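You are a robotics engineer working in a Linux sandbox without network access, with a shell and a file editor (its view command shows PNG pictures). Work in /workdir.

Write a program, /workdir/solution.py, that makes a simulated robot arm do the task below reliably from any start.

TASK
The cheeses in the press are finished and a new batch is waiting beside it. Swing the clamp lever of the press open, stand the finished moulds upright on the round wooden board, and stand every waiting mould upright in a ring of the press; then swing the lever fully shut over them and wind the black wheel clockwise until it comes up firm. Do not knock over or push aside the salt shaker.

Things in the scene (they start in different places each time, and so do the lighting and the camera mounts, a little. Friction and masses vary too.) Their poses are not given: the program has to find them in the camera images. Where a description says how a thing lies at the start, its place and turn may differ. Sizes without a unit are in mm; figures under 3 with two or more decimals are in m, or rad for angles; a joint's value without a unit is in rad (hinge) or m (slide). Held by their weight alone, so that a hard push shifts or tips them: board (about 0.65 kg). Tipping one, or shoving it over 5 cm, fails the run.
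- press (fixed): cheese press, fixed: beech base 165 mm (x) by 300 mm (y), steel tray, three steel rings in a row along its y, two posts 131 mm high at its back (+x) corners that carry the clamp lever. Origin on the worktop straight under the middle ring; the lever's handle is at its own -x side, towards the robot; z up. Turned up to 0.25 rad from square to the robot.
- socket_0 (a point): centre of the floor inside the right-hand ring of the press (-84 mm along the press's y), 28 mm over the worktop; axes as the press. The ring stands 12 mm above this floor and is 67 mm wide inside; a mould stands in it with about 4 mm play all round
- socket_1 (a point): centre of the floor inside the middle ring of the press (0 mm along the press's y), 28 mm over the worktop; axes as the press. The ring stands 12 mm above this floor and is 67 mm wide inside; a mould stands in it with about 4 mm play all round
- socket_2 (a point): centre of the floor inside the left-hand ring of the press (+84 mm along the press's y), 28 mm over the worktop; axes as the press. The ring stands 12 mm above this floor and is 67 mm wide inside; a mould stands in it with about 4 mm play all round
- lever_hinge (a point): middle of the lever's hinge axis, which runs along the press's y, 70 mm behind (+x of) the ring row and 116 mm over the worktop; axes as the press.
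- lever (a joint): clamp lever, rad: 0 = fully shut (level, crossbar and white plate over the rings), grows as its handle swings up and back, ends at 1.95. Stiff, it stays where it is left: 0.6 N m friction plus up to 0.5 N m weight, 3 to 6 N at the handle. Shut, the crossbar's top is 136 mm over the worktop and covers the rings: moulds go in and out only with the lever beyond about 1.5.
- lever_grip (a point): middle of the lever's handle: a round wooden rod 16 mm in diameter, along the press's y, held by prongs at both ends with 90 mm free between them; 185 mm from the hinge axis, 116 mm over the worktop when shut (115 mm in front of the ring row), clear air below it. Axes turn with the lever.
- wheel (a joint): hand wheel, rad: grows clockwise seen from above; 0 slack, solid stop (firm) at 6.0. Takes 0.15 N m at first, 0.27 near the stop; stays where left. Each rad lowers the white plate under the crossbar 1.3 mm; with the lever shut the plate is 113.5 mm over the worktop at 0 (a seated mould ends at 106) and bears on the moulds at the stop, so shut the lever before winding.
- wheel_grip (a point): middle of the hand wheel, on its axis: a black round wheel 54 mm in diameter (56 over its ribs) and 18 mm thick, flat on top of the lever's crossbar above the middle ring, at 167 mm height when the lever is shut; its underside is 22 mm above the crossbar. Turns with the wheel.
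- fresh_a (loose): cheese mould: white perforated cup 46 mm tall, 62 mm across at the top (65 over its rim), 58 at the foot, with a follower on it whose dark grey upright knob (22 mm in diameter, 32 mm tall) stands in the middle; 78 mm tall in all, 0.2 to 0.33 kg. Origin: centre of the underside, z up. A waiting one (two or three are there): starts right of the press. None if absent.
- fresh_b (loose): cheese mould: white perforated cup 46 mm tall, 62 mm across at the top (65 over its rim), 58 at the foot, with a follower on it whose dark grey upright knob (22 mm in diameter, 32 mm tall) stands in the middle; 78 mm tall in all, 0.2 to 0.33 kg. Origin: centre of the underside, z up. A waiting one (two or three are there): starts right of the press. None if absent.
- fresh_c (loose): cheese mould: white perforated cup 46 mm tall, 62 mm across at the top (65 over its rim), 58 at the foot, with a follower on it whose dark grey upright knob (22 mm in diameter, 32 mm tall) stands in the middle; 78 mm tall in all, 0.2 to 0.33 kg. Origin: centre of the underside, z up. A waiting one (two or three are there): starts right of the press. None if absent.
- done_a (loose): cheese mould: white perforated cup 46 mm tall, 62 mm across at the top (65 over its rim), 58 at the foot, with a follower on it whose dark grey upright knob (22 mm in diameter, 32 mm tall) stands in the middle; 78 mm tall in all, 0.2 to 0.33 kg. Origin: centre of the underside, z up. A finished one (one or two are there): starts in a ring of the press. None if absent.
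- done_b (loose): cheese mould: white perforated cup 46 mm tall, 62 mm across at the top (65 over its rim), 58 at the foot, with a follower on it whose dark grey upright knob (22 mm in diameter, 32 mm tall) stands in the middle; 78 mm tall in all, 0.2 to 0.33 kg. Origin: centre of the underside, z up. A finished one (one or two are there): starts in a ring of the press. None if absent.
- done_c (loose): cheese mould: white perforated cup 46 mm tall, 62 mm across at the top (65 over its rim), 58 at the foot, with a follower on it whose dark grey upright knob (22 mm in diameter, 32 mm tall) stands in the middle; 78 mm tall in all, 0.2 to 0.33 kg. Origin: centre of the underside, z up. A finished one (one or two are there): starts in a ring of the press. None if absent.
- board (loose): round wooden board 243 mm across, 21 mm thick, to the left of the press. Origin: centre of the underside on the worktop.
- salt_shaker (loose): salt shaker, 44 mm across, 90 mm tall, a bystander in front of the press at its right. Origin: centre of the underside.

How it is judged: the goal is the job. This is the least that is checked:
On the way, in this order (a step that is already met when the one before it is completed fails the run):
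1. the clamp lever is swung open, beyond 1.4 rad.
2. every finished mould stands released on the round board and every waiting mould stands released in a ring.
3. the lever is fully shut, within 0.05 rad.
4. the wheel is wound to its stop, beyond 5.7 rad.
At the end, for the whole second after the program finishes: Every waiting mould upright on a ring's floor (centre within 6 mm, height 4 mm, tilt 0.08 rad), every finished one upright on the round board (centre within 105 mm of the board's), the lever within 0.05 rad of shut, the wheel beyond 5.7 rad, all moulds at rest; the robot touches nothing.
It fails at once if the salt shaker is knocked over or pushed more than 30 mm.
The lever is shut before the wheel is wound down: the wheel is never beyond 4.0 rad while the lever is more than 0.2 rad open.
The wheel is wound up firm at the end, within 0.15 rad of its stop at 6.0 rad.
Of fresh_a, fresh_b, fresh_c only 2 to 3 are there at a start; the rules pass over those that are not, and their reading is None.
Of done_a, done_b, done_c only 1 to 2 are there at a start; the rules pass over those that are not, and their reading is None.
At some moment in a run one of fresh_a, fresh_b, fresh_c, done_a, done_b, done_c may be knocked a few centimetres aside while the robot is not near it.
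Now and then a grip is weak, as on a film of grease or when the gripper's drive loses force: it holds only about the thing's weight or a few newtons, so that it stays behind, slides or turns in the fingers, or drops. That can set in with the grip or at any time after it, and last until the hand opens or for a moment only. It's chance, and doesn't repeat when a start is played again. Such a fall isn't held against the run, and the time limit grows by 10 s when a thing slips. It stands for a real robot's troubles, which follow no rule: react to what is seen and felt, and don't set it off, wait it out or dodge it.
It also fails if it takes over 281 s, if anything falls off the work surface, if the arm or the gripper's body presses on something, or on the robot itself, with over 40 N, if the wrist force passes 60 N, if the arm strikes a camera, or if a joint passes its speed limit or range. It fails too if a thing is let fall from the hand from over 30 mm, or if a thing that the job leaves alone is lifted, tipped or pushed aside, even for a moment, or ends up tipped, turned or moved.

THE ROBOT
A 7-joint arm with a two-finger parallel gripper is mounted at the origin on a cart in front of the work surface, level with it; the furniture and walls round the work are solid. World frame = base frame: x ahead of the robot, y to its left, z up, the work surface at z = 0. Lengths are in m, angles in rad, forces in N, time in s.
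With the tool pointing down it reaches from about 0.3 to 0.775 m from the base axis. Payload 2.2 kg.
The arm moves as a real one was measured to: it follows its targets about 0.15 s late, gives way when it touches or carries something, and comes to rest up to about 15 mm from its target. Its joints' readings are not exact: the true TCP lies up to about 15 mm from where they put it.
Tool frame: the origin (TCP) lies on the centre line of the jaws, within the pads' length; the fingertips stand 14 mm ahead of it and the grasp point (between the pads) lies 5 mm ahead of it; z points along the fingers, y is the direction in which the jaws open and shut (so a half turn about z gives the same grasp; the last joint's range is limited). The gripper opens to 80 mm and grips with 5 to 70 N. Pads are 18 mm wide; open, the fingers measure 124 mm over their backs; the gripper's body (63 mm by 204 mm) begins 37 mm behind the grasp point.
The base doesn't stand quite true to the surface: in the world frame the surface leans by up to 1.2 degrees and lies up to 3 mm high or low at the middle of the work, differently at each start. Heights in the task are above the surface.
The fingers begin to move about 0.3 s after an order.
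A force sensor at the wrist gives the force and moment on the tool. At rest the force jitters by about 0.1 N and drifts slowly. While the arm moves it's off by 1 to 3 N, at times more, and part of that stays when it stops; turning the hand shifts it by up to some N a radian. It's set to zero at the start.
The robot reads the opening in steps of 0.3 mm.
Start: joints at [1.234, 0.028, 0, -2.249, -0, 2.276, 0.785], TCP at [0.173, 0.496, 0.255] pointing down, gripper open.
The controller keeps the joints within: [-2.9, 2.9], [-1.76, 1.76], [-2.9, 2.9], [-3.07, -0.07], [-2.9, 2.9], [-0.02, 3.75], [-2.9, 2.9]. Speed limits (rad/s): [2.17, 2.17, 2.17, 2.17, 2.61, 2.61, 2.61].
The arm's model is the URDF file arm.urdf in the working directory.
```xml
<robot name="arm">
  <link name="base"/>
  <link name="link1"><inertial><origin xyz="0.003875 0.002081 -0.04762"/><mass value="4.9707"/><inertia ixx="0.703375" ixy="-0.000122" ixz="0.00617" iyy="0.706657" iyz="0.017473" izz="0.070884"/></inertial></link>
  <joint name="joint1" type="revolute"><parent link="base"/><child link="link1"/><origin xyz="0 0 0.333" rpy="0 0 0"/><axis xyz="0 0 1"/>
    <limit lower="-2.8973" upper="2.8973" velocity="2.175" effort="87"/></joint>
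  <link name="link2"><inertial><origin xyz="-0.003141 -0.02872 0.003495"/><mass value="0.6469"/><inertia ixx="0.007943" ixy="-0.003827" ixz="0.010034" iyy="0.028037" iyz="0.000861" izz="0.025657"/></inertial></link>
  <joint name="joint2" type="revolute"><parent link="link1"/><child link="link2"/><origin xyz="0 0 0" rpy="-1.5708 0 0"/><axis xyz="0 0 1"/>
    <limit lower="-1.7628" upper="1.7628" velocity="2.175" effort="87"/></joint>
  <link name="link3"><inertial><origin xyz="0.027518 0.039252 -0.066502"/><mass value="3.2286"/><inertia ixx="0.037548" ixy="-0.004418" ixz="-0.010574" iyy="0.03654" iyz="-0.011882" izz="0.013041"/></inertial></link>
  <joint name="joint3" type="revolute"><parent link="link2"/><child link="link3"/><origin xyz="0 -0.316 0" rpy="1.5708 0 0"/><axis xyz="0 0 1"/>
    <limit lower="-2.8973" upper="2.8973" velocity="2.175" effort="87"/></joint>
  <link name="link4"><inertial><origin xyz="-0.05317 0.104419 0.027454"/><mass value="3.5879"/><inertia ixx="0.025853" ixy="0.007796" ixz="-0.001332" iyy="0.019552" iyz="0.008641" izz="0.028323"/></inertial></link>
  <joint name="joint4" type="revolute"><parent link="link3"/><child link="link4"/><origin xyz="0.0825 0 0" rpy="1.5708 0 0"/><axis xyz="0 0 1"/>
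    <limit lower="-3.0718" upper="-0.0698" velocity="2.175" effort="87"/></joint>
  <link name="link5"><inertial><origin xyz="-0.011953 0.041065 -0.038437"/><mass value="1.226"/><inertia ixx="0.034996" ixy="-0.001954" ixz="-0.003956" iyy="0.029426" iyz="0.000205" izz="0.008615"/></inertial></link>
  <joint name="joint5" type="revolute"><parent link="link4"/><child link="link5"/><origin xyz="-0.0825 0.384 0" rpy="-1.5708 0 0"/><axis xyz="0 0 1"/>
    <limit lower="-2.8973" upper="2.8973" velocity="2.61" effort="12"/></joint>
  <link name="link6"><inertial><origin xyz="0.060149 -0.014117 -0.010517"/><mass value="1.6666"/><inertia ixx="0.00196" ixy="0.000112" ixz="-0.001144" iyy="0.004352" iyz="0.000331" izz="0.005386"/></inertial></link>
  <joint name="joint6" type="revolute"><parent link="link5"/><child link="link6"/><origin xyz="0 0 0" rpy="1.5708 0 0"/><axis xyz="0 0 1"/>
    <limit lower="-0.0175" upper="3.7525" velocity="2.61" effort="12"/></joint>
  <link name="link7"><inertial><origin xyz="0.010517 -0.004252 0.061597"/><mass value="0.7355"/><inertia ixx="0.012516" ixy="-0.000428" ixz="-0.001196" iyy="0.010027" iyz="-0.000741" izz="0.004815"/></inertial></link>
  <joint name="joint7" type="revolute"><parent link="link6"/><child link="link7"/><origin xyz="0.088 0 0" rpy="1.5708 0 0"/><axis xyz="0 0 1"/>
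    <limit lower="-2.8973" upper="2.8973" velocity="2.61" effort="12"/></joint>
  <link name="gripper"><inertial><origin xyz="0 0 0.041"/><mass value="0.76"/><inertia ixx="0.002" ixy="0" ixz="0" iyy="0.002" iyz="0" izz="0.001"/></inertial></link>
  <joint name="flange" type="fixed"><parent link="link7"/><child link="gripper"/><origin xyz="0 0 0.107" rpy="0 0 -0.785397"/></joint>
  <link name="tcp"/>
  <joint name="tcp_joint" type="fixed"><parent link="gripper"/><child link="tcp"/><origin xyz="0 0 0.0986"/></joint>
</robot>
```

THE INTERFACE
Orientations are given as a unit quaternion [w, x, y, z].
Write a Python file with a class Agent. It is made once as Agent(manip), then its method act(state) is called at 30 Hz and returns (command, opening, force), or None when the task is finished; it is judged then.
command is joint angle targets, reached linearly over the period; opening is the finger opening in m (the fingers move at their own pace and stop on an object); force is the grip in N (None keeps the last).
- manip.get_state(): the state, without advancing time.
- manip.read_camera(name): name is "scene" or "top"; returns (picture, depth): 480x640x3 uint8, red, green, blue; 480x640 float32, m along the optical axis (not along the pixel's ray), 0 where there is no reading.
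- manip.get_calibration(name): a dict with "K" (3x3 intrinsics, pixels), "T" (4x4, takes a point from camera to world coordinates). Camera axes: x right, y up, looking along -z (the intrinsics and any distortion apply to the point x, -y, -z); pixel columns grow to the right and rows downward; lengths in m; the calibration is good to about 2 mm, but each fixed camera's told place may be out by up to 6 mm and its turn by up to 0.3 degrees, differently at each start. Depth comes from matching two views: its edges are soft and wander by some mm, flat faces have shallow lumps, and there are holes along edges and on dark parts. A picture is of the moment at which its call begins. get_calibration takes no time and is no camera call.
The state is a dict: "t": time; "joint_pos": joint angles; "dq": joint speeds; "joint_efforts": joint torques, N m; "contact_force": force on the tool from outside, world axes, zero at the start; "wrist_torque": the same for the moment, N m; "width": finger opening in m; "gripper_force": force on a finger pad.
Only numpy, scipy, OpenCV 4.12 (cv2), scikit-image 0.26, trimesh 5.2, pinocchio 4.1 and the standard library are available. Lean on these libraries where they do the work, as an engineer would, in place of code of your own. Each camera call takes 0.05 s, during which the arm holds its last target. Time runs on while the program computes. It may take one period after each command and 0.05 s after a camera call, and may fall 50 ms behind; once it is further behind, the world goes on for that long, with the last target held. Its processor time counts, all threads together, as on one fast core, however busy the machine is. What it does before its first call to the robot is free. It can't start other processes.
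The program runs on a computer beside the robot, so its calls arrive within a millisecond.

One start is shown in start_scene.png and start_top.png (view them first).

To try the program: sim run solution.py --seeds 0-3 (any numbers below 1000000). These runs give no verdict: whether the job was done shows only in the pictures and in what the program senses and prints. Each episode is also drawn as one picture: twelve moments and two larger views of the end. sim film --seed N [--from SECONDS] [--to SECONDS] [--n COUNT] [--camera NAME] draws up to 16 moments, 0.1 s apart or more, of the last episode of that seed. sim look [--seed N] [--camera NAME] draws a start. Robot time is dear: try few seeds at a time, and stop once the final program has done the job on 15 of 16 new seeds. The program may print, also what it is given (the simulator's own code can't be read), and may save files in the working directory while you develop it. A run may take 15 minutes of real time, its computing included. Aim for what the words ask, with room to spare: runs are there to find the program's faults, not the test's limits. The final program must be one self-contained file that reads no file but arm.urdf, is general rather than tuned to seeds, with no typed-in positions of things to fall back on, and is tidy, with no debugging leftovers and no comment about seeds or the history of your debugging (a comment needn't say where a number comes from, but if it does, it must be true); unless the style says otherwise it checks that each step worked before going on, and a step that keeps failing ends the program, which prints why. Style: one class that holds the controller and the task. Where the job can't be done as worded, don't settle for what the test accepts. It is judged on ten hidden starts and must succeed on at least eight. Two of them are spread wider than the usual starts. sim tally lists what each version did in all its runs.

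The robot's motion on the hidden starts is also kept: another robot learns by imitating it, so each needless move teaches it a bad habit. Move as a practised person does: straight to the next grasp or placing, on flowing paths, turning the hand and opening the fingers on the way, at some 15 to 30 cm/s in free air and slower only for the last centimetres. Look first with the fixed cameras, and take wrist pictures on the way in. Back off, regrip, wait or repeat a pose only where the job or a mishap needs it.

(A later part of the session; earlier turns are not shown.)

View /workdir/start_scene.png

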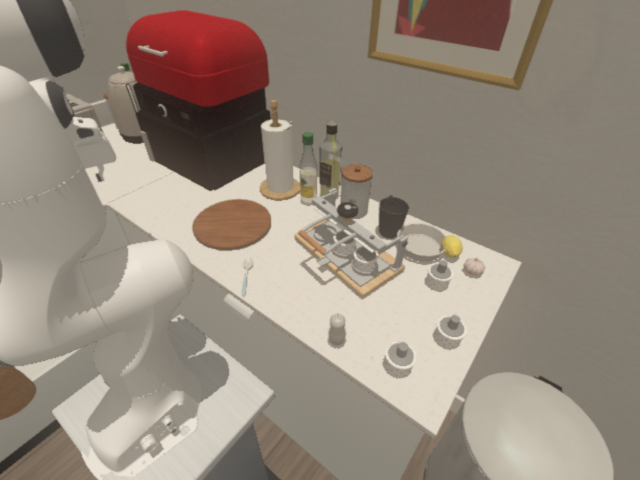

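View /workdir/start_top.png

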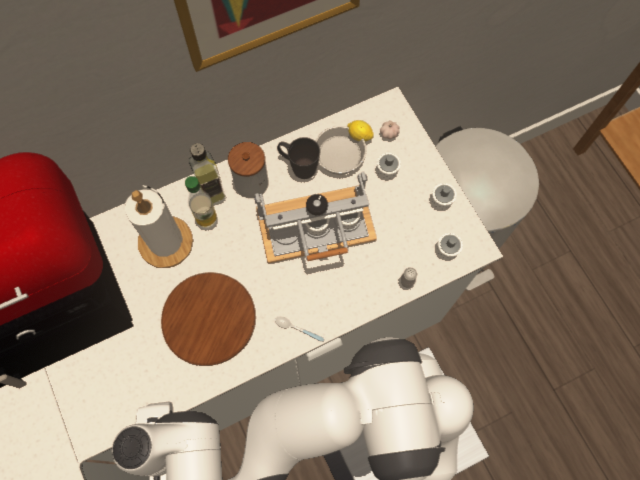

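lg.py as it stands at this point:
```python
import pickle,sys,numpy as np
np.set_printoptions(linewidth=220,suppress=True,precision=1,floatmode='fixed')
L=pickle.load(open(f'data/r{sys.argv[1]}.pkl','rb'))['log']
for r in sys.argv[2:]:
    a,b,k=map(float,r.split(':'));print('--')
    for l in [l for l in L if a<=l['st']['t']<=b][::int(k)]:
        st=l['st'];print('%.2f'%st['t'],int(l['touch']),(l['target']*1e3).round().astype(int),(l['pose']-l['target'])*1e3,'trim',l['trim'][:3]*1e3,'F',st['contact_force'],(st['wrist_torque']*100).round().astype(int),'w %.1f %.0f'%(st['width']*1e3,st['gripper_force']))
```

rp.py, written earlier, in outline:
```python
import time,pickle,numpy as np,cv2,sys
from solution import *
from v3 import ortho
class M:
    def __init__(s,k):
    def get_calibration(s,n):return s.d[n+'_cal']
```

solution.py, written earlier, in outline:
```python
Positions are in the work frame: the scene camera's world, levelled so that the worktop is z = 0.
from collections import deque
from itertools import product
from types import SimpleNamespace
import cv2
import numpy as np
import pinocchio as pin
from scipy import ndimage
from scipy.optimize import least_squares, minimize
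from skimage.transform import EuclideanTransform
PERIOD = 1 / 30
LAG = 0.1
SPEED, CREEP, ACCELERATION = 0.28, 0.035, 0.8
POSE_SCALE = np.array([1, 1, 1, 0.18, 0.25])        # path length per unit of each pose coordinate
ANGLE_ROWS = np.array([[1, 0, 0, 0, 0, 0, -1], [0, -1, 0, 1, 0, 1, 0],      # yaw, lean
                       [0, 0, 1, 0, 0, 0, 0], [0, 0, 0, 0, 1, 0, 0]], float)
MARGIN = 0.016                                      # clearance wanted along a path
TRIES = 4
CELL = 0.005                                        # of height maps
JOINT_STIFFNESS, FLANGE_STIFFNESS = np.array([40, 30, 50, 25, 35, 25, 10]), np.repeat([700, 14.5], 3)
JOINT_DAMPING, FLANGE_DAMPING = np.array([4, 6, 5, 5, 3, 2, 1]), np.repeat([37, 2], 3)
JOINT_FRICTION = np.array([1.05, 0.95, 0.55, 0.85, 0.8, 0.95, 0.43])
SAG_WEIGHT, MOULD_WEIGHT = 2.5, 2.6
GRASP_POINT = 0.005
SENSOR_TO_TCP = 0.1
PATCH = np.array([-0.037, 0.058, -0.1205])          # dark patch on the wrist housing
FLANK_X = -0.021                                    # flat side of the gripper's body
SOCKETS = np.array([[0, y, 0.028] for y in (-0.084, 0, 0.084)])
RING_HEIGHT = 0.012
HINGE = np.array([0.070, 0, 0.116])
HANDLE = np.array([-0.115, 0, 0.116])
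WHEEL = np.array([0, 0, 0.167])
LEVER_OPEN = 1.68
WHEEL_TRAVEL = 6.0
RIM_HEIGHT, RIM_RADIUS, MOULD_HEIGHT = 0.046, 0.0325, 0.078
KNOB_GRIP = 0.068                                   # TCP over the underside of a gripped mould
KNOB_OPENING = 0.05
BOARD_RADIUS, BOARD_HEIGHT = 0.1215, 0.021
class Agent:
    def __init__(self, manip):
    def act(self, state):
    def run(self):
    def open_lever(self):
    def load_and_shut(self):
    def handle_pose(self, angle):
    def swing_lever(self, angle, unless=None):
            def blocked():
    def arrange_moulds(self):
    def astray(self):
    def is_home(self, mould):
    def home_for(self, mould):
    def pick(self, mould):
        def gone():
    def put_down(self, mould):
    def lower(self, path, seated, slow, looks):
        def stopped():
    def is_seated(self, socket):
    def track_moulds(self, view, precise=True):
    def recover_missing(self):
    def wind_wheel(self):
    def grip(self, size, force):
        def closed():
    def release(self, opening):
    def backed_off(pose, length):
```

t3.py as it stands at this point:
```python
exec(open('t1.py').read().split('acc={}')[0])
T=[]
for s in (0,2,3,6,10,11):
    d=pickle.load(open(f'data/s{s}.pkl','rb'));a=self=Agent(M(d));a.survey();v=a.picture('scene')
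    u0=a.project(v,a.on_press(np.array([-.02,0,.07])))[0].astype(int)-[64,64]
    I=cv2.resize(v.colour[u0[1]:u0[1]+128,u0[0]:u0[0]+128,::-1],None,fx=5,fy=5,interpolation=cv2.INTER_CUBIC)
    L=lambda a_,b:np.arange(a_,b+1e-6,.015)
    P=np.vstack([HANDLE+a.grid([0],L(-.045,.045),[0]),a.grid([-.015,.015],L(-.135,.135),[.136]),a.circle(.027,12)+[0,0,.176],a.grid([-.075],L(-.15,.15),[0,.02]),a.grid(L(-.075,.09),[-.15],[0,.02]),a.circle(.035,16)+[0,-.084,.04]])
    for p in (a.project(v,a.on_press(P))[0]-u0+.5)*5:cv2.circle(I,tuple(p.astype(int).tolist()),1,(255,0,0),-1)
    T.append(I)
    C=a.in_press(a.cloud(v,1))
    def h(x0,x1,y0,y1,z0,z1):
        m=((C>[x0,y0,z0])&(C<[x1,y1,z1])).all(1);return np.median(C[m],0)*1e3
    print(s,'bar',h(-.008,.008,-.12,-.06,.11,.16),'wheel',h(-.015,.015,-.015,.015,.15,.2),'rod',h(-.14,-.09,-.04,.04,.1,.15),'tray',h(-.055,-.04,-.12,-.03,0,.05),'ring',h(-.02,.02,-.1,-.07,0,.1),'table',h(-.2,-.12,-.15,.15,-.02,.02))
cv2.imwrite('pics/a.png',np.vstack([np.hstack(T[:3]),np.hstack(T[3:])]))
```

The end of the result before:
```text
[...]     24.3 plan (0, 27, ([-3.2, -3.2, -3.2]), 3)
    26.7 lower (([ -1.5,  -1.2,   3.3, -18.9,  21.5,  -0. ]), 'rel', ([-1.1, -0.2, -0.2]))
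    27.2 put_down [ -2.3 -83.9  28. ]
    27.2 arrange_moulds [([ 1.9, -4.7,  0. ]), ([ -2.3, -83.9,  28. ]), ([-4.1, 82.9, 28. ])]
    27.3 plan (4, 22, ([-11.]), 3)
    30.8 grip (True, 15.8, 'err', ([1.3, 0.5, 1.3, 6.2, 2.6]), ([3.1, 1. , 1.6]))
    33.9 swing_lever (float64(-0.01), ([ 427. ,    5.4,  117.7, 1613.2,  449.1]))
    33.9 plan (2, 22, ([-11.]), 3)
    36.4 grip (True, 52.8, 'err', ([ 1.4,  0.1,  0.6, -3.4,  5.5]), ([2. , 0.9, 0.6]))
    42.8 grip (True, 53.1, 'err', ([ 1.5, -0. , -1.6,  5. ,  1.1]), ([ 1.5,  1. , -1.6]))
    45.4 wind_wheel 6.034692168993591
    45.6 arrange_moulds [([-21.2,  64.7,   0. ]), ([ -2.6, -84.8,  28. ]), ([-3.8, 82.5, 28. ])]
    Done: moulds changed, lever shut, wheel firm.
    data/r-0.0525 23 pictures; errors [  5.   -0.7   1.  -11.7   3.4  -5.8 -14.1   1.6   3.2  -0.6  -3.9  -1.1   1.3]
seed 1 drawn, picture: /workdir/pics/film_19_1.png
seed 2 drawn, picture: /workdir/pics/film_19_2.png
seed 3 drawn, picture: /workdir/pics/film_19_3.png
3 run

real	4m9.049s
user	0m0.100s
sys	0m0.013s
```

View /workdir/pics/film_19_1.png

```bash
cd /workdir; export OMP_NUM_THREADS=1 OPENBLAS_NUM_THREADS=1; mv old/* data/; sim tally; python3 lg.py 0.0068 3:6.4:3 22.9:24.3:2 34.6:35.8:1 40:42.6:4 53.2:54.6:2
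cat > ba.py <<'E'
from rp import *
import solution as S
keys=sys.argv[1:];N=len(keys);rows=[];y=[];tag=[];O={}
for n,k in enumerate(keys):
    m=M(k);a=Agent(m);a.survey();rr=[]
    for i,f in enumerate(m.F):
        if i<2:continue
        m.i=i;v=a.picture(f['name'])
        if f['lever']>1:
          for j,s in enumerate(a.on_press(SOCKETS)):
            if np.mean(abs(a.depth_gap(v,s+a.circle(.04,20)))<.02)>.9: O.setdefault((n,j,f['name']),[]).append(ortho(v.colour,vars(v.camera),[*s[:2],a.press[2]],.040,.05,.00025)[:400,:400])
        if f['name']!='scene':continue
        st=f['st'];a.calibrate(v,st);fr=a.tool(st['joint_pos'],a.errors)[0];f0,tw=a.tool(st['joint_pos'],np.zeros(13));eye=v.camera.T[:3,3];sight=fr.actInv(eye)
        if sight[0]>-.2*np.linalg.norm(sight):continue
        def add(pt,dirs,seen,noise,G,t):
            H=dirs@(tw[:3]-pin.skew(f0.rotation@pt)@tw[3:]);R=np.zeros((len(dirs),14+13*N));R[:,:7]=dirs@f0.rotation@G;R[:,7:14]=H[:,:7];R[:,14+13*n:27+13*n]=H
            for r,e,s,q in zip(R,dirs@(seen-f0.act(pt)),noise,range(3)):rows.append(r/s);y.append(e/s);tag.append((t+str(q),s))
        s=a.find_dark(v,fr,PATCH+a.grid([0],[-.014,.014],[-.01,.01]),4)
        if s is not None:
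            al=(s-eye)/np.linalg.norm(s-eye);g=a.depth_gap(v,s+a.grid([0],[-.008,0,.008],[-.005,0,.005])@fr.rotation.T);s=s+(s-eye)*np.nanmedian(g)/a.project(v,s)[1]
            add(PATCH,np.vstack([np.linalg.svd(al[None])[2][1:],al]),s,[.0007,.0007,.002],np.eye(3,7),'patch')
        fl=a.grid([FLANK_X],np.linspace(-.06,.06,13),[-.064,-.058,-.052]);P=fl@fr.rotation.T+fr.translation;g=a.depth_gap(v,P)
        if np.mean(abs(g)<.03)>.8:
            c=P.mean(0);G=np.zeros((3,7));G[0,3]=1;add(fl.mean(0),fr.rotation[:,:1].T,c+(c-eye)*np.nanmedian(g)/a.project(v,c)[1],[.001],G,'flank')
        if st['width']>.04:
            sg=-np.sign(sight[1]);pad=a.grid([-.009,.009],sg*(st['width']/2+np.array([0,.005])),[-.004,.014]);s=a.find_dark(v,fr,pad,4)
            if s is not None:G=np.zeros((3,7));G[0,4]=1;G[1,5]=sg;G[2,6]=1;add(pad.mean(0),np.linalg.svd((s-eye)[None])[2][1:],s,[.0012]*2,G,'pad')
        if f['held']:
            g=fr.act(np.array([0,0,.022]));GG=g-[0,0,.046]+a.grid(*[np.arange(-.008,.008,.0004)]*2,[0]);rr.append(((GG[a.rim_score(v,GG).argmax()]-g)[:2]*1e3).round(1).tolist())
    print(k,'held',rr)
A=np.array(rows);y=np.array(y);pr=np.r_[[.004]*4,.001,.003,.003,[.015]*7,np.tile(np.repeat([.004,.004,.003],[7,3,3]),N)];w=np.ones(len(y))
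for it in range(5):
    B=np.vstack([A*w[:,None],np.diag(1/pr)]);x=np.linalg.lstsq(B,np.r_[y*w,0*pr])[0];r=y-A@x;w=1/np.sqrt(1+(r/2.5)**2)
print(x[:7]*1e3,x[7:14]*1e3);print('sd',np.sqrt(np.diag(np.linalg.inv(B.T@B)))[:14]*1e3);print(x[14:].reshape(N,13)*1e3)
for t in sorted(set(tag)):k=np.array([u==t for u in tag]);print(t[0],k.sum(),'%.1f %.1f'%(r[k].mean()*t[1]*1e3,r[k].std()*t[1]*1e3))
def pic(n,j):
    I=np.mean(O.get((n,j,'scene'),[np.zeros((400,400,3))]),0).astype(np.uint8)[...,::-1].copy()
    for p in a.circle(140,24):cv2.circle(I,(int(200+p[0]),int(200+p[1])),2,(0,0,255),-1)
    return I
cv2.imwrite('pics/a.png',np.hstack([np.vstack([pic(n,j) for j in range(3)]) for n in range(N)]))
E
python3 ba.py -0.0199 0.0068 -0.0404 -0.0525
```

View /workdir/pics/a.png

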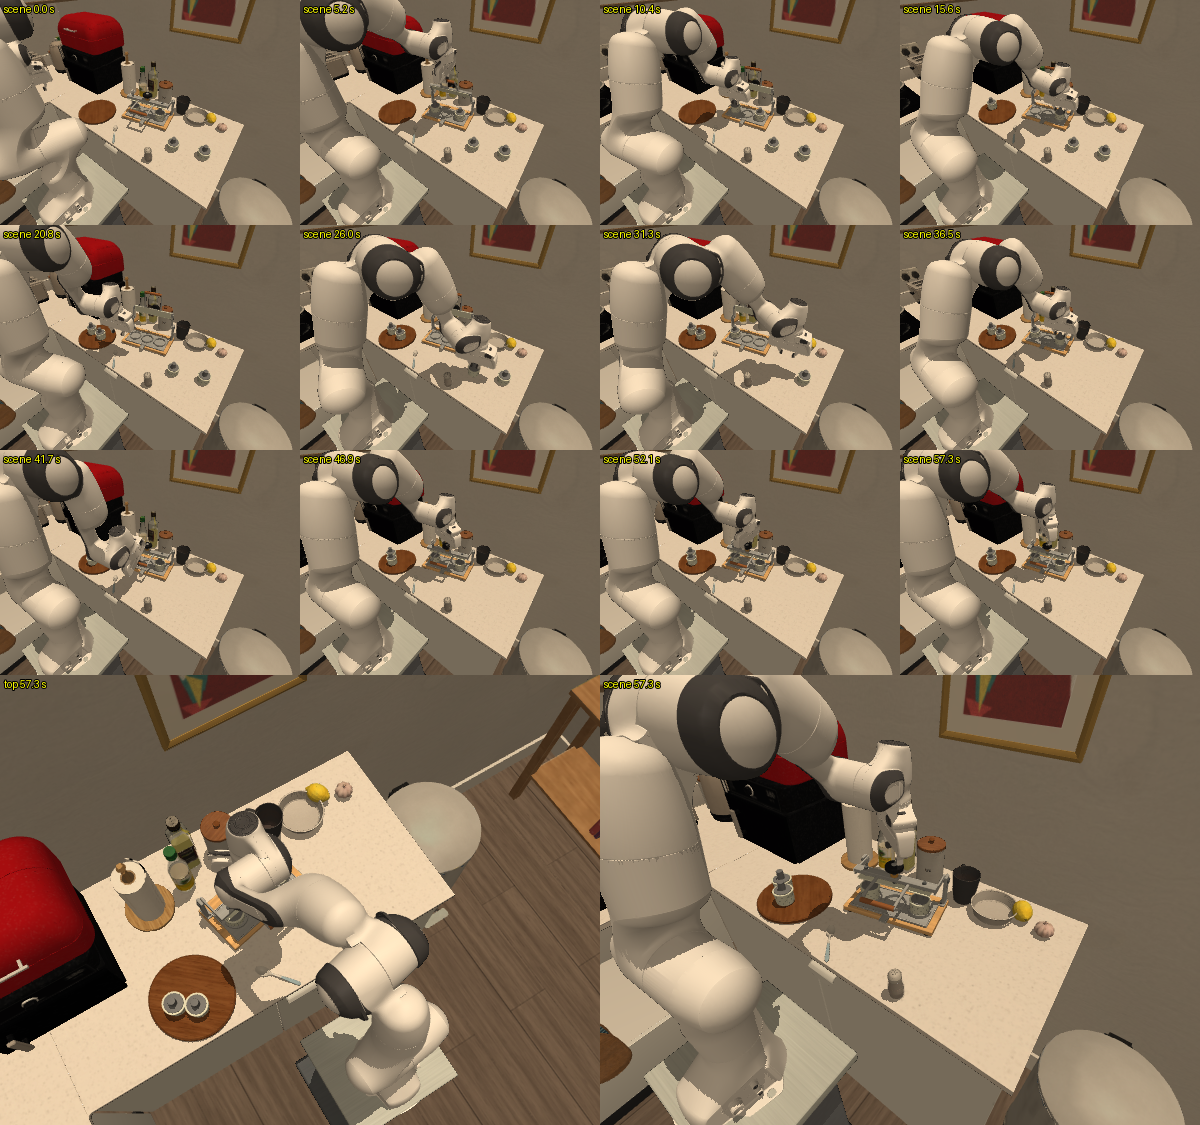

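```text
version 1, grab.py: 12 runs, on seeds 0-11; peak wrist force 0 N, highest fall 0 mm, largest shift of a thing to be left alone 3 mm
version 2, probe.py: 2 runs, on seeds 0-1; peak wrist force 23 N, highest fall 0 mm, largest shift of a thing to be left alone 3 mm
version 3, probe.py: 1 runs, on seeds 0; peak wrist force 2 N, highest fall 0 mm, largest shift of a thing to be left alone 3 mm
version 4, dev.py: 1 runs, on seeds 0; peak wrist force 15 N, highest fall 0 mm, largest shift of a thing to be left alone 3 mm
version 5, dev.py: 3 runs, on seeds 1-3; peak wrist force 17 N, highest fall 0 mm, largest shift of a thing to be left alone 3 mm
The program as it stands hasn't run.
--
3.01 0 [ 450   30  131 1797  440] [ 1.8 -0.7 -0.8  7.2  2.4] trim [-0.7 -0.4  0.7] F [-0.0  0.6  0.0] [-5 64  2] w 50.1 0
3.11 0 [ 450   30  131 1797  440] [ 1.9 -0.7 -0.8  6.6  2.4] trim [-0.9 -0.3  0.9] F [-0.2  0.3  0.3] [-9 65  0] w 50.1 0
3.21 0 [ 450   30  131 1797  440] [ 1.9 -0.7 -0.5  6.0  3.1] trim [-1.1 -0.2  1.0] F [ 0.1  0.4 -0.0] [-7 63  0] w 50.1 0
3.31 0 [ 450   30  131 1797  440] [ 1.9 -0.7 -0.4  5.5  3.3] trim [-1.4 -0.1  1.0] F [-0.1  0.5  0.2] [-8 64  1] w 50.1 0
3.41 0 [ 450   30  131 1797  440] [ 1.8 -0.7 -0.5  5.1  3.0] trim [-1.6 -0.0  1.1] F [-0.0  0.4  0.4] [-7 64  0] w 46.7 0
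3.51 0 [ 450   30  131 1797  440] [ 1.7 -0.8 -0.6  4.8  2.7] trim [-1.8  0.1  1.1] F [-0.2  0.6  0.3] [-7 64  0] w 37.6 0
3.61 0 [ 450   30  131 1797  440] [ 1.6 -0.8 -0.6  4.4  2.6] trim [-2.0  0.1  1.2] F [0.0 0.6 0.1] [-7 64  0] w 27.6 0
3.71 1 [ 450   30  131 1797  440] [ 1.7 -0.7 -0.5  4.0  3.0] trim [-2.1  0.2  1.2] F [20.3  4.3 -8.9] [  60 -283   21] w 17.8 9
3.81 1 [ 450   30  131 1797  440] [ 2.8 -0.4  0.2  3.5  3.8] trim [-2.1  0.2  1.2] F [ 5.2  0.0 -3.3] [-19 -11 -10] w 15.8 16
3.91 1 [ 451   30  135 1797  436] [ 2.3 -0.5 -3.6  3.5  8.2] trim [-2.1  0.2  1.2] F [ 5.3 -0.1 -3.6] [-21  -8 -12] w 15.8 16
4.01 1 [ 452   30  146 1797  422] [  1.0  -0.8 -14.4   3.6  16.5] trim [-2.1  0.2  1.2] F [ 4.1 -0.8 -7.3] [-38  20 -19] w 15.8 16
4.11 1 [ 455   31  162 1797  398] [ -1.5  -1.6 -24.5   3.6  20.9] trim [-2.1  0.2  1.2] F [ 3.1 -1.7 -8.7] [-62  75 -22] w 15.8 16
4.21 1 [ 460   32  178 1797  371] [ -4.1  -2.5 -25.5   3.2  14.9] trim [-2.1  0.2  1.2] F [ 3.2 -2.7 -8.1] [-72  80 -21] w 15.8 16
4.31 1 [ 466   33  194 1797  345] [ -6.0  -3.4 -22.3   1.8  10.6] trim [-2.1  0.2  1.2] F [ 5.4 -1.8 -8.5] [-61  44 -15] w 15.8 16
4.41 1 [ 473   35  209 1797  318] [ -7.9  -4.3 -20.4   0.5  10.3] trim [-2.1  0.2  1.2] F [ 3.3 -2.0 -6.6] [-78  41 -17] w 15.8 16
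4.51 1 [ 482   37  223 1797  292] [-10.7  -5.3 -20.8  -0.4   7.5] trim [-2.1  0.2  1.2] F [ 1.4 -2.4 -7.1] [-92  73 -16] w 15.8 16
4.61 1 [ 492   39  236 1797  265] [-14.1  -6.4 -21.5  -1.1   3.2] trim [-2.1  0.2  1.2] F [-0.9 -4.4 -5.4] [-115  122  -16] w 15.8 16
4.71 1 [ 503   42  249 1797  239] [-17.1  -7.5 -20.9  -1.6  -0.6] trim [-2.1  0.2  1.2] F [-2.4 -6.3 -5.4] [-126  143  -15] w 15.8 16
4.81 1 [ 515   45  260 1797  212] [-19.0  -8.2 -18.1  -1.8   1.7] trim [-2.1  0.2  1.2] F [-2.4 -4.8 -4.5] [-129  114  -13] w 15.8 16
4.91 1 [ 528   48  270 1797  186] [-20.5  -8.8 -15.1  -1.9   3.7] trim [-2.1  0.2  1.2] F [-4.0 -5.9 -3.5] [-145  136  -10] w 15.8 16
5.01 1 [ 542   51  279 1797  159] [-22.1  -9.5 -12.3  -2.1   4.2] trim [-2.1  0.2  1.2] F [-4.8 -6.0 -1.7] [-147  139   -7] w 15.8 16
5.11 1 [ 557   54  286 1797  133] [-23.4 -10.1  -9.4  -2.1   5.1] trim [-2.1  0.2  1.2] F [-4.8 -5.8 -0.7] [-153  144   -4] w 15.8 16
5.21 1 [ 572   58  293 1797  106] [-24.3 -10.5  -6.3  -2.1   6.4] trim [-2.1  0.2  1.2] F [-4.6 -5.9 -0.3] [-158  137   -2] w 15.8 16
5.31 1 [ 587   61  297 1797   80] [-24.8 -10.9  -3.1  -2.1   8.1] trim [-2.1  0.2  1.2] F [-5.8 -6.5  1.9] [-160  141    1] w 15.8 16
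5.41 1 [ 603   65  301 1797   53] [-25.0 -11.2   0.2  -2.1  10.1] trim [-2.1  0.2  1.2] F [-5.4 -7.1  1.6] [-166  130    5] w 15.8 16
5.51 1 [ 620   69  302 1797   27] [-24.9 -11.4   3.5  -1.9  12.3] trim [-2.1  0.2  1.2] F [-3.6 -6.5  2.8] [-162  108    6] w 15.8 16
5.61 1 [ 636   72  303 1797    7] [-24.6 -11.5   6.5  -2.1   8.2] trim [-2.1  0.2  1.2] F [-3.7 -5.7  4.6] [-158  111    7] w 15.8 16
5.71 1 [ 647   75  302 1797    1] [-18.3 -10.1   8.4  -2.5  -7.4] trim [-2.1  0.2  1.2] F [-3.3 -6.4  3.9] [-153   95    7] w 15.8 16
5.81 1 [ 650   76  302 1797    0] [ -6.4  -7.5   8.0  -2.5 -10.0] trim [-2.1  0.2  1.2] F [-0.8 -5.5  6.4] [-136   55    2] w 15.8 16
5.91 1 [ 650   76  302 1797    0] [-0.9 -6.3  7.4 -1.6 -9.7] trim [-2.1  0.2  1.2] F [-1.3 -4.1  5.8] [-116   61    1] w 15.8 16
6.01 1 [ 650   76  302 1797    0] [-0.9 -6.3  7.3 -1.6 -9.8] trim [-2.1  0.2  1.2] F [-0.1 -4.1  4.2] [-111   26    1] w 15.8 16
6.11 1 [ 650   76  302 1797    0] [-0.9 -6.3  7.3 -1.6 -9.8] trim [-2.1  0.2  1.2] F [-0.1 -4.1  4.7] [-112   27    2] w 15.8 16
6.21 1 [ 650   76  302 1797    0] [-0.9 -6.3  7.3 -1.6 -9.8] trim [-2.1  0.2  1.2] F [-0.1 -4.2  4.8] [-113   27    0] w 15.8 16
6.31 1 [ 650   76  302 1797    0] [ -1.0  -6.2   7.2  -1.5 -10.1] trim [-2.1  0.2  1.2] F [ 0.2 -0.9  0.4] [-27  -2   0] w 16.8 0
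--
22.91 0 [ 451 -200   68  226    0] [ 1.0 -0.8  0.3  4.6  3.4] trim [-1.6  0.6  0.9] F [-0.6  0.2  0.3] [-2 -1  0] w 50.1 0
22.98 0 [ 451 -200   68  226    0] [ 1.1 -0.7  0.3  4.6  3.4] trim [-1.6  0.6  0.8] F [-0.7  0.1  0.3] [-3  0  0] w 46.7 0
23.04 0 [ 451 -200   68  226    0] [ 1.1 -0.8  0.3  4.6  3.4] trim [-1.7  0.7  0.8] F [-0.8  0.1  0.2] [-3  0 -1] w 40.7 0
23.11 0 [ 451 -200   68  226    0] [ 1.0 -0.8  0.3  4.6  3.4] trim [-1.8  0.8  0.8] F [-0.8  0.2  0.2] [-3  1  0] w 34.3 0
23.18 1 [ 451 -200   68  226    0] [ 1.0 -0.7  0.3  4.6  3.4] trim [-1.8  0.8  0.8] F [-0.7  0.2  0.2] [-3  0  0] w 27.6 0
23.24 1 [ 451 -200   68  226    0] [ 1.1 -0.7  0.3  4.6  3.4] trim [-1.8  0.8  0.8] F [ 0.3 -0.6  0.5] [-29 -21   5] w 21.2 44
23.31 1 [ 451 -200   68  226    0] [ 1.0 -0.7  0.2  4.7  3.4] trim [-1.8  0.8  0.8] F [-0.1 -0.3  0.2] [-17 -12   1] w 21.2 45
23.38 0 [ 451 -200   69  226    0] [ 1.0 -0.7 -0.7  4.7  3.4] trim [-1.9  0.8  0.8] F [-0.3 -0.3  0.4] [-17 -12   1] w 21.2 45
23.44 0 [ 451 -200   72  226    0] [ 1.0 -0.7 -3.8  4.7  3.4] trim [-2.0  0.9  0.7] F [-0.5 -0.1  0.7] [-14  -7   0] w 21.2 34
23.51 0 [ 451 -200   79  226    0] [  1.1  -0.7 -10.1   4.7   3.0] trim [-2.0  0.9  0.8] F [-0.3 -0.5 -2.1] [-16  -3   1] w 21.5 13
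23.57 0 [ 451 -200   90  226    0] [  1.2  -0.8 -17.1   4.7   1.9] trim [-2.1  1.0  0.9] F [-1.5 -0.2 -2.7] [-14   1   0] w 21.5 12
23.64 0 [ 451 -199   99  226    0] [  1.3  -1.8 -18.4   4.7   1.2] trim [-2.1  1.0  1.0] F [-1.9  0.4 -3.2] [4 2 0] w 21.5 12
23.71 0 [ 452 -195  107  226    0] [  0.4  -5.8 -13.6   4.7  -0.0] trim [-2.2  1.0  1.1] F [-0.8 -0.4 -0.9] [-1  0  0] w 18.8 0
23.77 0 [ 453 -192  110  226    0] [-0.5 -8.2 -4.1  2.8  0.2] trim [-2.3  1.2  1.0] F [-0.6 -2.3  1.6] [-17   2   0] w 6.4 0
23.84 0 [ 453 -192  110  226    0] [ 0.0 -3.4  5.4  0.5 -0.1] trim [-2.3  1.4  0.6] F [-1.5 -2.2  1.0] [-19   4  -1] w 1.7 0
23.91 0 [ 453 -192  110  226    0] [ 1.1  3.0 10.0  0.8  2.3] trim [-2.4  1.3 -0.1] F [-0.3  2.4  2.9] [ 24 -11  -1] w 0.3 0
23.98 0 [ 453 -192  110  226    0] [-0.1  4.5  7.9  2.0 -1.4] trim [-2.4  0.9 -0.8] F [-0.1  1.4  0.9] [4 2 0] w 0.3 0
24.04 0 [ 453 -192  110  226    0] [-1.2  3.3  3.9 -0.7 -3.7] trim [-2.3  0.6 -1.2] F [-0.3  0.7 -0.1] [-1  0  0] w 0.3 0
24.16 0 [ 453 -192  111  226    0] [-2.8  0.8 -2.9 -6.7 -5.6] trim [-2.1  0.5 -1.2] F [-1.3 -0.2 -0.0] [-6  1 -1] w 5.0 0
24.23 0 [ 453 -192  114  226    0] [-3.0  0.4 -7.3 -7.7 -6.9] trim [-1.9  0.5 -1.0] F [-1.1 -0.0 -0.4] [-4  4  0] w 11.4 0
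24.29 0 [ 453 -192  121  226    0] [ -2.4   0.2 -13.5  -7.7  -5.1] trim [-1.7  0.5 -0.7] F [-0.1 -0.2 -0.3] [-5  0  0] w 17.8 0
--
34.61 0 [579 -36 138 226   0] [ -6.1 -18.2   9.6  -3.5  -1.4] trim [-1.9  1.6  0.7] F [-0.6 -0.2 -0.4] [ -7 -15   1] w 21.2 45
34.64 0 [580 -33 135 226   0] [ -5.2 -14.0  11.7  -3.9  -1.4] trim [-1.9  1.6  0.6] F [-0.8  0.6  0.2] [11 -5  0] w 21.2 45
34.67 0 [581 -30 132 226   0] [-4.2 -9.6 13.2 -4.1 -1.5] trim [-1.9  1.6  0.5] F [-0.4  1.0 -0.8] [20 -6 -2] w 21.2 45
34.71 0 [582 -28 128 226   0] [-3.3 -5.5 14.4 -4.1 -1.2] trim [-1.9  1.5  0.4] F [-0.8  0.8 -1.5] [24 -7 -1] w 21.2 45
34.74 0 [582 -27 124 226   0] [-2.5 -2.0 15.3 -4.0 -1.1] trim [-1.8  1.4  0.3] F [-0.8  1.1 -1.7] [25 -7  0] w 21.2 45
34.77 0 [582 -26 120 226   0] [-1.8  0.9 15.4 -3.9 -1.1] trim [-1.8  1.3  0.2] F [-0.8  0.7 -2.0] [24 -6  0] w 21.2 45
34.81 0 [582 -26 117 226   0] [-1.3  2.9 14.1 -3.9 -1.3] trim [-1.8  1.2  0.2] F [-1.1  1.4 -1.9] [19 -5  0] w 21.2 45
34.84 0 [582 -26 114 226   0] [-1.0  3.9 11.5 -3.8 -1.5] trim [-1.8  1.1  0.1] F [-1.2  0.3 -2.2] [16 -4 -1] w 21.2 45
34.88 0 [582 -26 113 226   0] [-0.8  4.0  8.0 -3.8 -1.5] trim [-1.7  0.9  0.1] F [ 0.3 -0.3 -3.5] [14 -4  0] w 21.2 45
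34.91 0 [582 -26 112 226   0] [-0.8  3.3  4.2 -4.0 -1.5] trim [-1.7  0.8  0.1] F [-0.0 -0.3 -3.7] [ 3 -2  1] w 21.2 45
34.94 1 [582 -26 110 226   0] [-0.8  2.2  1.3 -5.5 -1.3] trim [-1.7  0.8  0.1] F [-0.7 -0.3 -4.1] [ 1 -1  0] w 21.2 45
34.98 1 [582 -26 109 226   0] [-0.9  1.1 -0.4 -7.2 -1.1] trim [-1.7  0.8  0.1] F [-1.0 -0.8 -4.0] [-6  1 -1] w 21.2 45
35.01 1 [582 -26 108 226   0] [-0.9  0.3 -0.8 -8.4 -0.6] trim [-1.7  0.8  0.1] F [-1.5 -1.3 -4.0] [-10   1   0] w 21.2 45
35.04 1 [582 -26 107 226   0] [-0.8 -0.3 -0.2 -9.3 -0.1] trim [-1.7  0.8  0.1] F [-0.8 -1.0 -3.5] [-12  -1   0] w 21.2 45
35.08 1 [582 -26 106 226   0] [-0.7 -0.4  0.9 -9.6  0.4] trim [-1.7  0.8  0.1] F [-0.8 -0.8 -2.7] [-12  -1   0] w 21.2 45
35.11 1 [582 -26 105 226   0] [-0.6 -0.4  2.1 -9.5  0.7] trim [-1.7  0.8  0.1] F [-0.6  0.2 -1.9] [ 1 -3  1] w 21.2 45
35.14 1 [582 -26 103 226   0] [-0.6 -0.3  3.2 -9.4  1.0] trim [-1.7  0.8  0.1] F [-0.6  0.1 -2.0] [-1 -2  0] w 21.2 45
35.17 1 [582 -26 102 226   0] [-0.6 -0.3  4.1 -9.4  1.0] trim [-1.7  0.8  0.1] F [-0.7 -0.3 -2.0] [-3 -1  1] w 21.2 45
35.21 1 [582 -26 101 226   0] [-0.6 -0.3  4.8 -9.5  0.9] trim [-1.7  0.8  0.1] F [-0.9 -0.1 -2.0] [-2 -2  0] w 21.2 45
35.24 1 [582 -26 100 226   0] [-0.7 -0.3  5.3 -9.5  0.7] trim [-1.7  0.8  0.1] F [-1.1 -0.1 -2.2] [-1 -2  0] w 21.2 45
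35.27 1 [582 -26  99 226   0] [-0.7 -0.3  5.5 -9.4  0.5] trim [-1.7  0.8  0.1] F [-1.1 -0.0 -2.2] [-4 -1 -1] w 21.2 45
35.31 1 [582 -26  98 226   0] [-0.8 -0.3  5.5 -9.4  0.3] trim [-1.7  0.8  0.1] F [-0.3 -0.2 -2.2] [-1 -1  0] w 21.2 45
35.34 1 [582 -26  96 226   0] [-0.9 -0.3  5.3 -9.4  0.1] trim [-1.7  0.8  0.1] F [-0.6 -0.0 -2.3] [-3 -1 -1] w 21.2 45
35.38 1 [582 -26  95 226   0] [-1.0 -0.3  5.0 -9.4 -0.1] trim [-1.7  0.8  0.1] F [-0.6  0.4 -2.2] [-3 -1  0] w 21.2 45
35.41 1 [582 -26  94 226   0] [-1.1 -0.3  4.7 -9.4 -0.2] trim [-1.7  0.8  0.1] F [-0.2  0.9 -2.2] [-2  0  0] w 21.2 45
35.44 1 [582 -26  93 226   0] [-1.2 -0.3  4.3 -9.4 -0.3] trim [-1.7  0.8  0.1] F [-0.5  0.5 -1.9] [-4  0  1] w 21.2 45
35.48 1 [582 -26  93 226   0] [-1.3 -0.3  2.8 -9.4 -0.3] trim [-1.7  0.8  0.1] F [-11.5  -0.0  26.3] [  3 222   0] w 21.2 45
35.51 1 [582 -26  93 226   0] [-0.8 -0.4  2.8 -9.4  1.4] trim [-1.7  0.8  0.1] F [-0.5 -0.5  1.3] [0 0 0] w 21.2 45
35.54 1 [582 -26  93 226   0] [-0.6 -0.4  2.2 -9.4  2.5] trim [-1.7  0.8  0.1] F [-1.5  0.1  2.1] [ 2 18  0] w 21.2 45
35.58 1 [582 -26  94 226   0] [-0.5 -0.4  1.7 -9.4  2.7] trim [-1.7  0.8  0.1] F [-1.8  0.0  0.7] [ 3 17 -1] w 21.2 45
35.61 1 [582 -26  95 226   0] [-0.5 -0.4  1.2 -9.4  2.9] trim [-1.7  0.8  0.1] F [-0.7 -0.1 -1.3] [-1 -2 -1] w 21.2 45
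35.64 1 [582 -26  95 226   0] [-0.5 -0.4  1.3 -9.4  2.9] trim [-1.7  0.8  0.1] F [-0.9  0.0 -1.2] [3 2 0] w 21.2 45
35.67 1 [582 -26  95 226   0] [-0.5 -0.4  1.3 -9.4  2.6] trim [-1.7  0.8  0.1] F [-0.5 -0.1 -2.2] [-3 -4  0] w 21.2 45
35.71 1 [582 -26  95 226   0] [-0.7 -0.4  1.4 -9.4  1.8] trim [-1.7  0.8  0.1] F [-0.7 -0.3 -2.0] [-3  0  0] w 21.2 45
35.74 1 [582 -26  95 226   0] [-0.8 -0.3  1.3 -9.4  1.3] trim [-1.7  0.8  0.1] F [-1.0 -0.1 -1.3] [-3  2  0] w 21.2 45
35.77 1 [582 -26  95 226   0] [-0.8 -0.3  1.2 -9.4  1.1] trim [-1.7  0.8  0.1] F [-2.5 -0.1  2.7] [-5 30  1] w 21.2 45
--
40.01 1 [ 614   67  302 1797   36] [ 24.0   5.8   1.8   5.7 -15.6] trim [-2.4 -0.3  0.2] F [5.6 2.7 0.6] [  52 -101   -2] w 15.8 16
40.14 1 [ 593   62  299 1797   71] [ 26.9   6.7   5.0   2.7 -13.7] trim [-2.4 -0.3  0.2] F [4.4 4.5 0.8] [  57 -115    2] w 15.8 16
40.27 1 [ 572   58  292 1797  106] [ 23.2   6.1   8.1  -1.5 -10.5] trim [-2.4 -0.3  0.2] F [5.1 3.4 2.7] [ 50 -92   8] w 15.8 16
40.41 1 [ 552   53  284 1797  142] [20.8  5.8 10.8 -5.4 -9.6] trim [-2.4 -0.3  0.2] F [4.4 2.5 4.2] [ 44 -74  14] w 15.8 16
40.54 1 [ 533   49  273 1797  177] [19.0  5.6 13.3 -6.7 -9.8] trim [-2.4 -0.3  0.2] F [2.1 2.4 2.7] [ 43 -59  16] w 15.8 16
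40.67 1 [ 515   45  260 1797  213] [ 16.9   5.3  15.3  -7.1 -10.9] trim [-2.4 -0.3  0.2] F [1.8 1.8 2.7] [ 41 -42  17] w 15.8 16
40.81 1 [ 499   41  244 1797  248] [ 14.6   5.0  16.6  -7.4 -12.4] trim [-2.4 -0.3  0.2] F [0.7 3.0 4.1] [ 41 -28  19] w 15.8 16
40.94 1 [ 485   38  227 1797  283] [ 12.1   4.7  17.6  -7.8 -13.7] trim [-2.4 -0.3  0.2] F [0.6 2.5 4.9] [ 41 -16  21] w 15.8 16
41.08 1 [ 473   35  209 1797  319] [  9.8   4.4  18.5  -8.2 -14.7] trim [-2.4 -0.3  0.2] F [1.1 3.6 4.1] [41 -2 22] w 15.8 16
41.21 1 [ 464   33  189 1797  354] [  7.3   4.1  19.3  -9.0 -15.4] trim [-2.4 -0.3  0.2] F [1.0 1.5 3.0] [40  1 24] w 15.8 16
41.34 1 [ 457   31  168 1797  389] [  4.9   3.8  20.1 -10.3 -15.8] trim [-2.4 -0.3  0.2] F [1.1 2.4 3.6] [35  9 24] w 15.8 16
41.48 1 [ 452   30  146 1797  423] [  2.5   3.5  20.8 -11.4 -14.3] trim [-2.4 -0.3  0.2] F [0.0 1.5 4.7] [28 17 23] w 15.8 16
41.61 1 [ 450   30  127 1797  437] [ -0.2   3.1  17.1 -11.8   4.3] trim [-2.4 -0.3  0.2] F [0.3 1.5 2.6] [19 17 17] w 15.8 16
41.74 1 [ 450   30  121 1797  439] [ -1.3   2.9   4.2 -11.8  12.0] trim [-2.4 -0.3  0.2] F [-2.3  2.8  1.3] [43 67 29] w 15.8 16
41.88 1 [ 450   30  116 1797  440] [ -1.4   2.8   3.2 -11.8   7.0] trim [-2.4 -0.3  0.2] F [-1.6  3.1  2.3] [54 59 33] w 15.8 16
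42.01 1 [ 450   30  112 1797  440] [ -1.4   2.8   6.7 -11.8   8.9] trim [-2.4 -0.3  0.2] F [-11.2   3.1  14.8] [ 48 151  33] w 15.8 16
42.14 1 [ 449   31  116 1790  446] [-0.7  1.2  2.6 -4.7  6.2] trim [-2.4 -0.3  0.2] F [-5.1  2.5 10.4] [38 68 27] w 15.8 16
42.27 1 [ 449   31  116 1790  446] [-0.7  1.3  2.7 -7.6  6.3] trim [-2.4 -0.3  0.2] F [-1.1  0.1  7.6] [-12  30  10] w 15.8 16
42.41 1 [ 449   31  116 1790  446] [-0.7  1.3  2.7 -7.6  6.3] trim [-2.4 -0.3  0.2] F [-1.7  0.3  6.4] [-10  43  11] w 15.8 16
42.54 1 [ 449   31  116 1790  446] [-0.7  1.3  2.7 -7.6  6.3] trim [-2.4 -0.3  0.2] F [-1.7  0.3  6.5] [-10  43  11] w 15.8 16
--
53.23 1 [ 563   56  172 -148    0] [ 1.4  0.6 -0.0 49.3  5.0] trim [-3.4 -1.5  0.0] F [-3.1  1.8  4.0] [ 3 59 24] w 52.8 40
53.29 1 [ 563   56  172 -185    0] [ 1.4  0.6 -0.0 44.9  5.0] trim [-3.4 -1.5  0.0] F [-4.2  2.4  4.6] [ 5 59 24] w 52.8 40
53.36 1 [ 563   56  172 -222    0] [ 1.4  0.6  0.0 51.3  5.0] trim [-3.4 -1.5  0.0] F [-3.8  2.2  3.7] [ 9 58 27] w 52.8 40
53.42 1 [ 563   56  172 -259    0] [ 1.4  0.6 -0.0 55.5  5.0] trim [-3.4 -1.5  0.0] F [-4.1  2.7  4.1] [10 58 27] w 52.8 40
53.49 1 [ 563   56  172 -296    0] [ 1.4  0.6 -0.0 57.7  5.0] trim [-3.4 -1.5  0.0] F [-3.9  2.8  3.8] [10 57 27] w 52.8 40
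53.56 1 [ 563   56  172 -333    0] [ 1.4  0.6 -0.0 58.7  5.0] trim [-3.4 -1.5  0.0] F [-3.1  3.0  3.5] [13 57 26] w 52.8 40
53.62 1 [ 563   56  172 -370    0] [ 1.4  0.7  0.0 59.4  5.0] trim [-3.4 -1.5  0.0] F [-3.4  2.3  3.5] [14 56 27] w 52.8 40
53.69 1 [ 563   56  172 -407    0] [ 1.4  0.7  0.0 59.9  5.0] trim [-3.4 -1.5  0.0] F [-2.7  3.1  3.9] [14 55 27] w 52.8 40
53.76 1 [ 563   56  172 -444    0] [ 1.4  0.7  0.0 60.2  5.0] trim [-3.4 -1.5  0.0] F [-4.3  3.3  3.8] [15 55 28] w 52.8 40
53.83 1 [ 563   56  172 -481    0] [ 1.4  0.7  0.0 60.6  5.0] trim [-3.4 -1.5  0.0] F [-3.1  2.8  3.6] [16 52 29] w 52.8 40
53.89 1 [ 563   56  172 -518    0] [ 1.4  0.7  0.1 60.8  5.1] trim [-3.4 -1.5  0.0] F [-2.2  2.5  3.6] [18 40 29] w 52.8 40
53.96 1 [ 563   56  172 -555    0] [ 1.4  0.7  0.1 61.0  5.2] trim [-3.4 -1.5  0.0] F [-1.2  3.4  3.6] [20 27 30] w 52.8 40
54.02 1 [ 563   56  172 -592    0] [ 1.4  0.7  0.1 61.2  5.2] trim [-3.4 -1.5  0.0] F [-1.6  3.3  3.3] [28 16 52] w 52.8 40
54.09 1 [ 563   56  172 -592    0] [ 1.4  0.8  0.2 38.2  5.3] trim [-3.4 -1.5  0.0] F [-0.7  1.2  3.3] [ -3   4 167] w 52.8 40
54.16 1 [ 563   56  172 -587    1] [ 1.1  0.6  0.1 22.6  4.2] trim [-3.4 -1.5  0.0] F [-0.7  2.1  3.1] [ 12  -1 210] w 52.8 40
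54.23 1 [ 563   56  172 -575    3] [ 0.6  0.4  0.1 14.4  2.1] trim [-3.4 -1.5  0.0] F [-0.6  1.9  3.3] [ -1  -9 166] w 52.8 40
54.29 1 [ 563   56  172 -575    3] [ 0.6  0.4  0.1 25.4  2.1] trim [-3.4 -1.5  0.0] F [-0.7  1.2  3.3] [ -9  -4 112] w 52.8 40
54.36 1 [ 563   56  172 -575    3] [ 0.6  0.4  0.1 32.5  2.1] trim [-3.4 -1.5  0.0] F [-0.6  1.0  2.9] [-12  -4  75] w 52.8 40
54.42 1 [ 563   56  172 -575    3] [ 0.6  0.4  0.1 32.5  2.1] trim [-3.4 -1.5  0.0] F [-0.8  1.0  3.1] [-10  -3  76] w 52.8 40
54.49 1 [ 563   56  172 -575    3] [ 0.6  0.4  0.1 32.5  2.1] trim [-3.4 -1.5  0.0] F [-0.7  1.0  2.9] [-11  -3  75] w 52.8 40
54.56 1 [ 563   56  172 -575    3] [ 0.6  0.4  0.1 32.5  2.1] trim [-3.4 -1.5  0.0] F [-0.7  1.0  3.0] [-11  -3  74] w 52.8 40
-0.0199 held [[-2.8, 0.8], [-1.6, -0.4], [0.0, 1.2], [-1.2, -0.8], [-2.8, 0.8], [-1.6, 0.4]]
0.0068 held [[-1.2, -4.0], [1.6, 0.0], [2.0, 1.6], [-0.4, -0.8]]
-0.0404 held [[0.4, -3.6], [1.6, 0.0], [-0.8, -1.2]]
-0.0525 held [[-0.4, -5.2], [0.8, 0.4], [0.0, 0.0]]
[5.0 0.7 0.2 3.1 1.1 2.3 0.7] [  2.0   5.5   2.1  -8.7  13.8 -13.8  12.3]
sd [0.6 0.4 0.8 0.2 0.5 0.4 0.9 4.5 2.6 4.3 2.3 2.6 2.9 9.5]
[[-1.1  1.9 -1.3  2.3  0.3 -0.3  0.8 -0.7 -3.7  5.6  4.5  1.8 -0.6]
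 [ 0.6 -0.5  0.9 -3.9  1.6 -0.8  1.0  1.2 -3.7  4.1  1.0 -1.1 -0.1]
 [-0.4 -0.1  0.6  1.2 -2.7  1.2 -2.0 -2.8  2.6 -0.5  2.2 -1.1  0.7]
 [ 1.0 -0.9 -0.0 -0.1  1.8 -1.1  1.0 -0.8  1.7  3.5 -3.6 -0.5  0.9]]
flank0 86 -0.0 0.8
pad0 30 -0.2 0.6
pad1 30 0.2 1.0
patch0 85 0.0 0.4
patch1 85 -0.0 0.4
patch2 85 0.1 3.1
```

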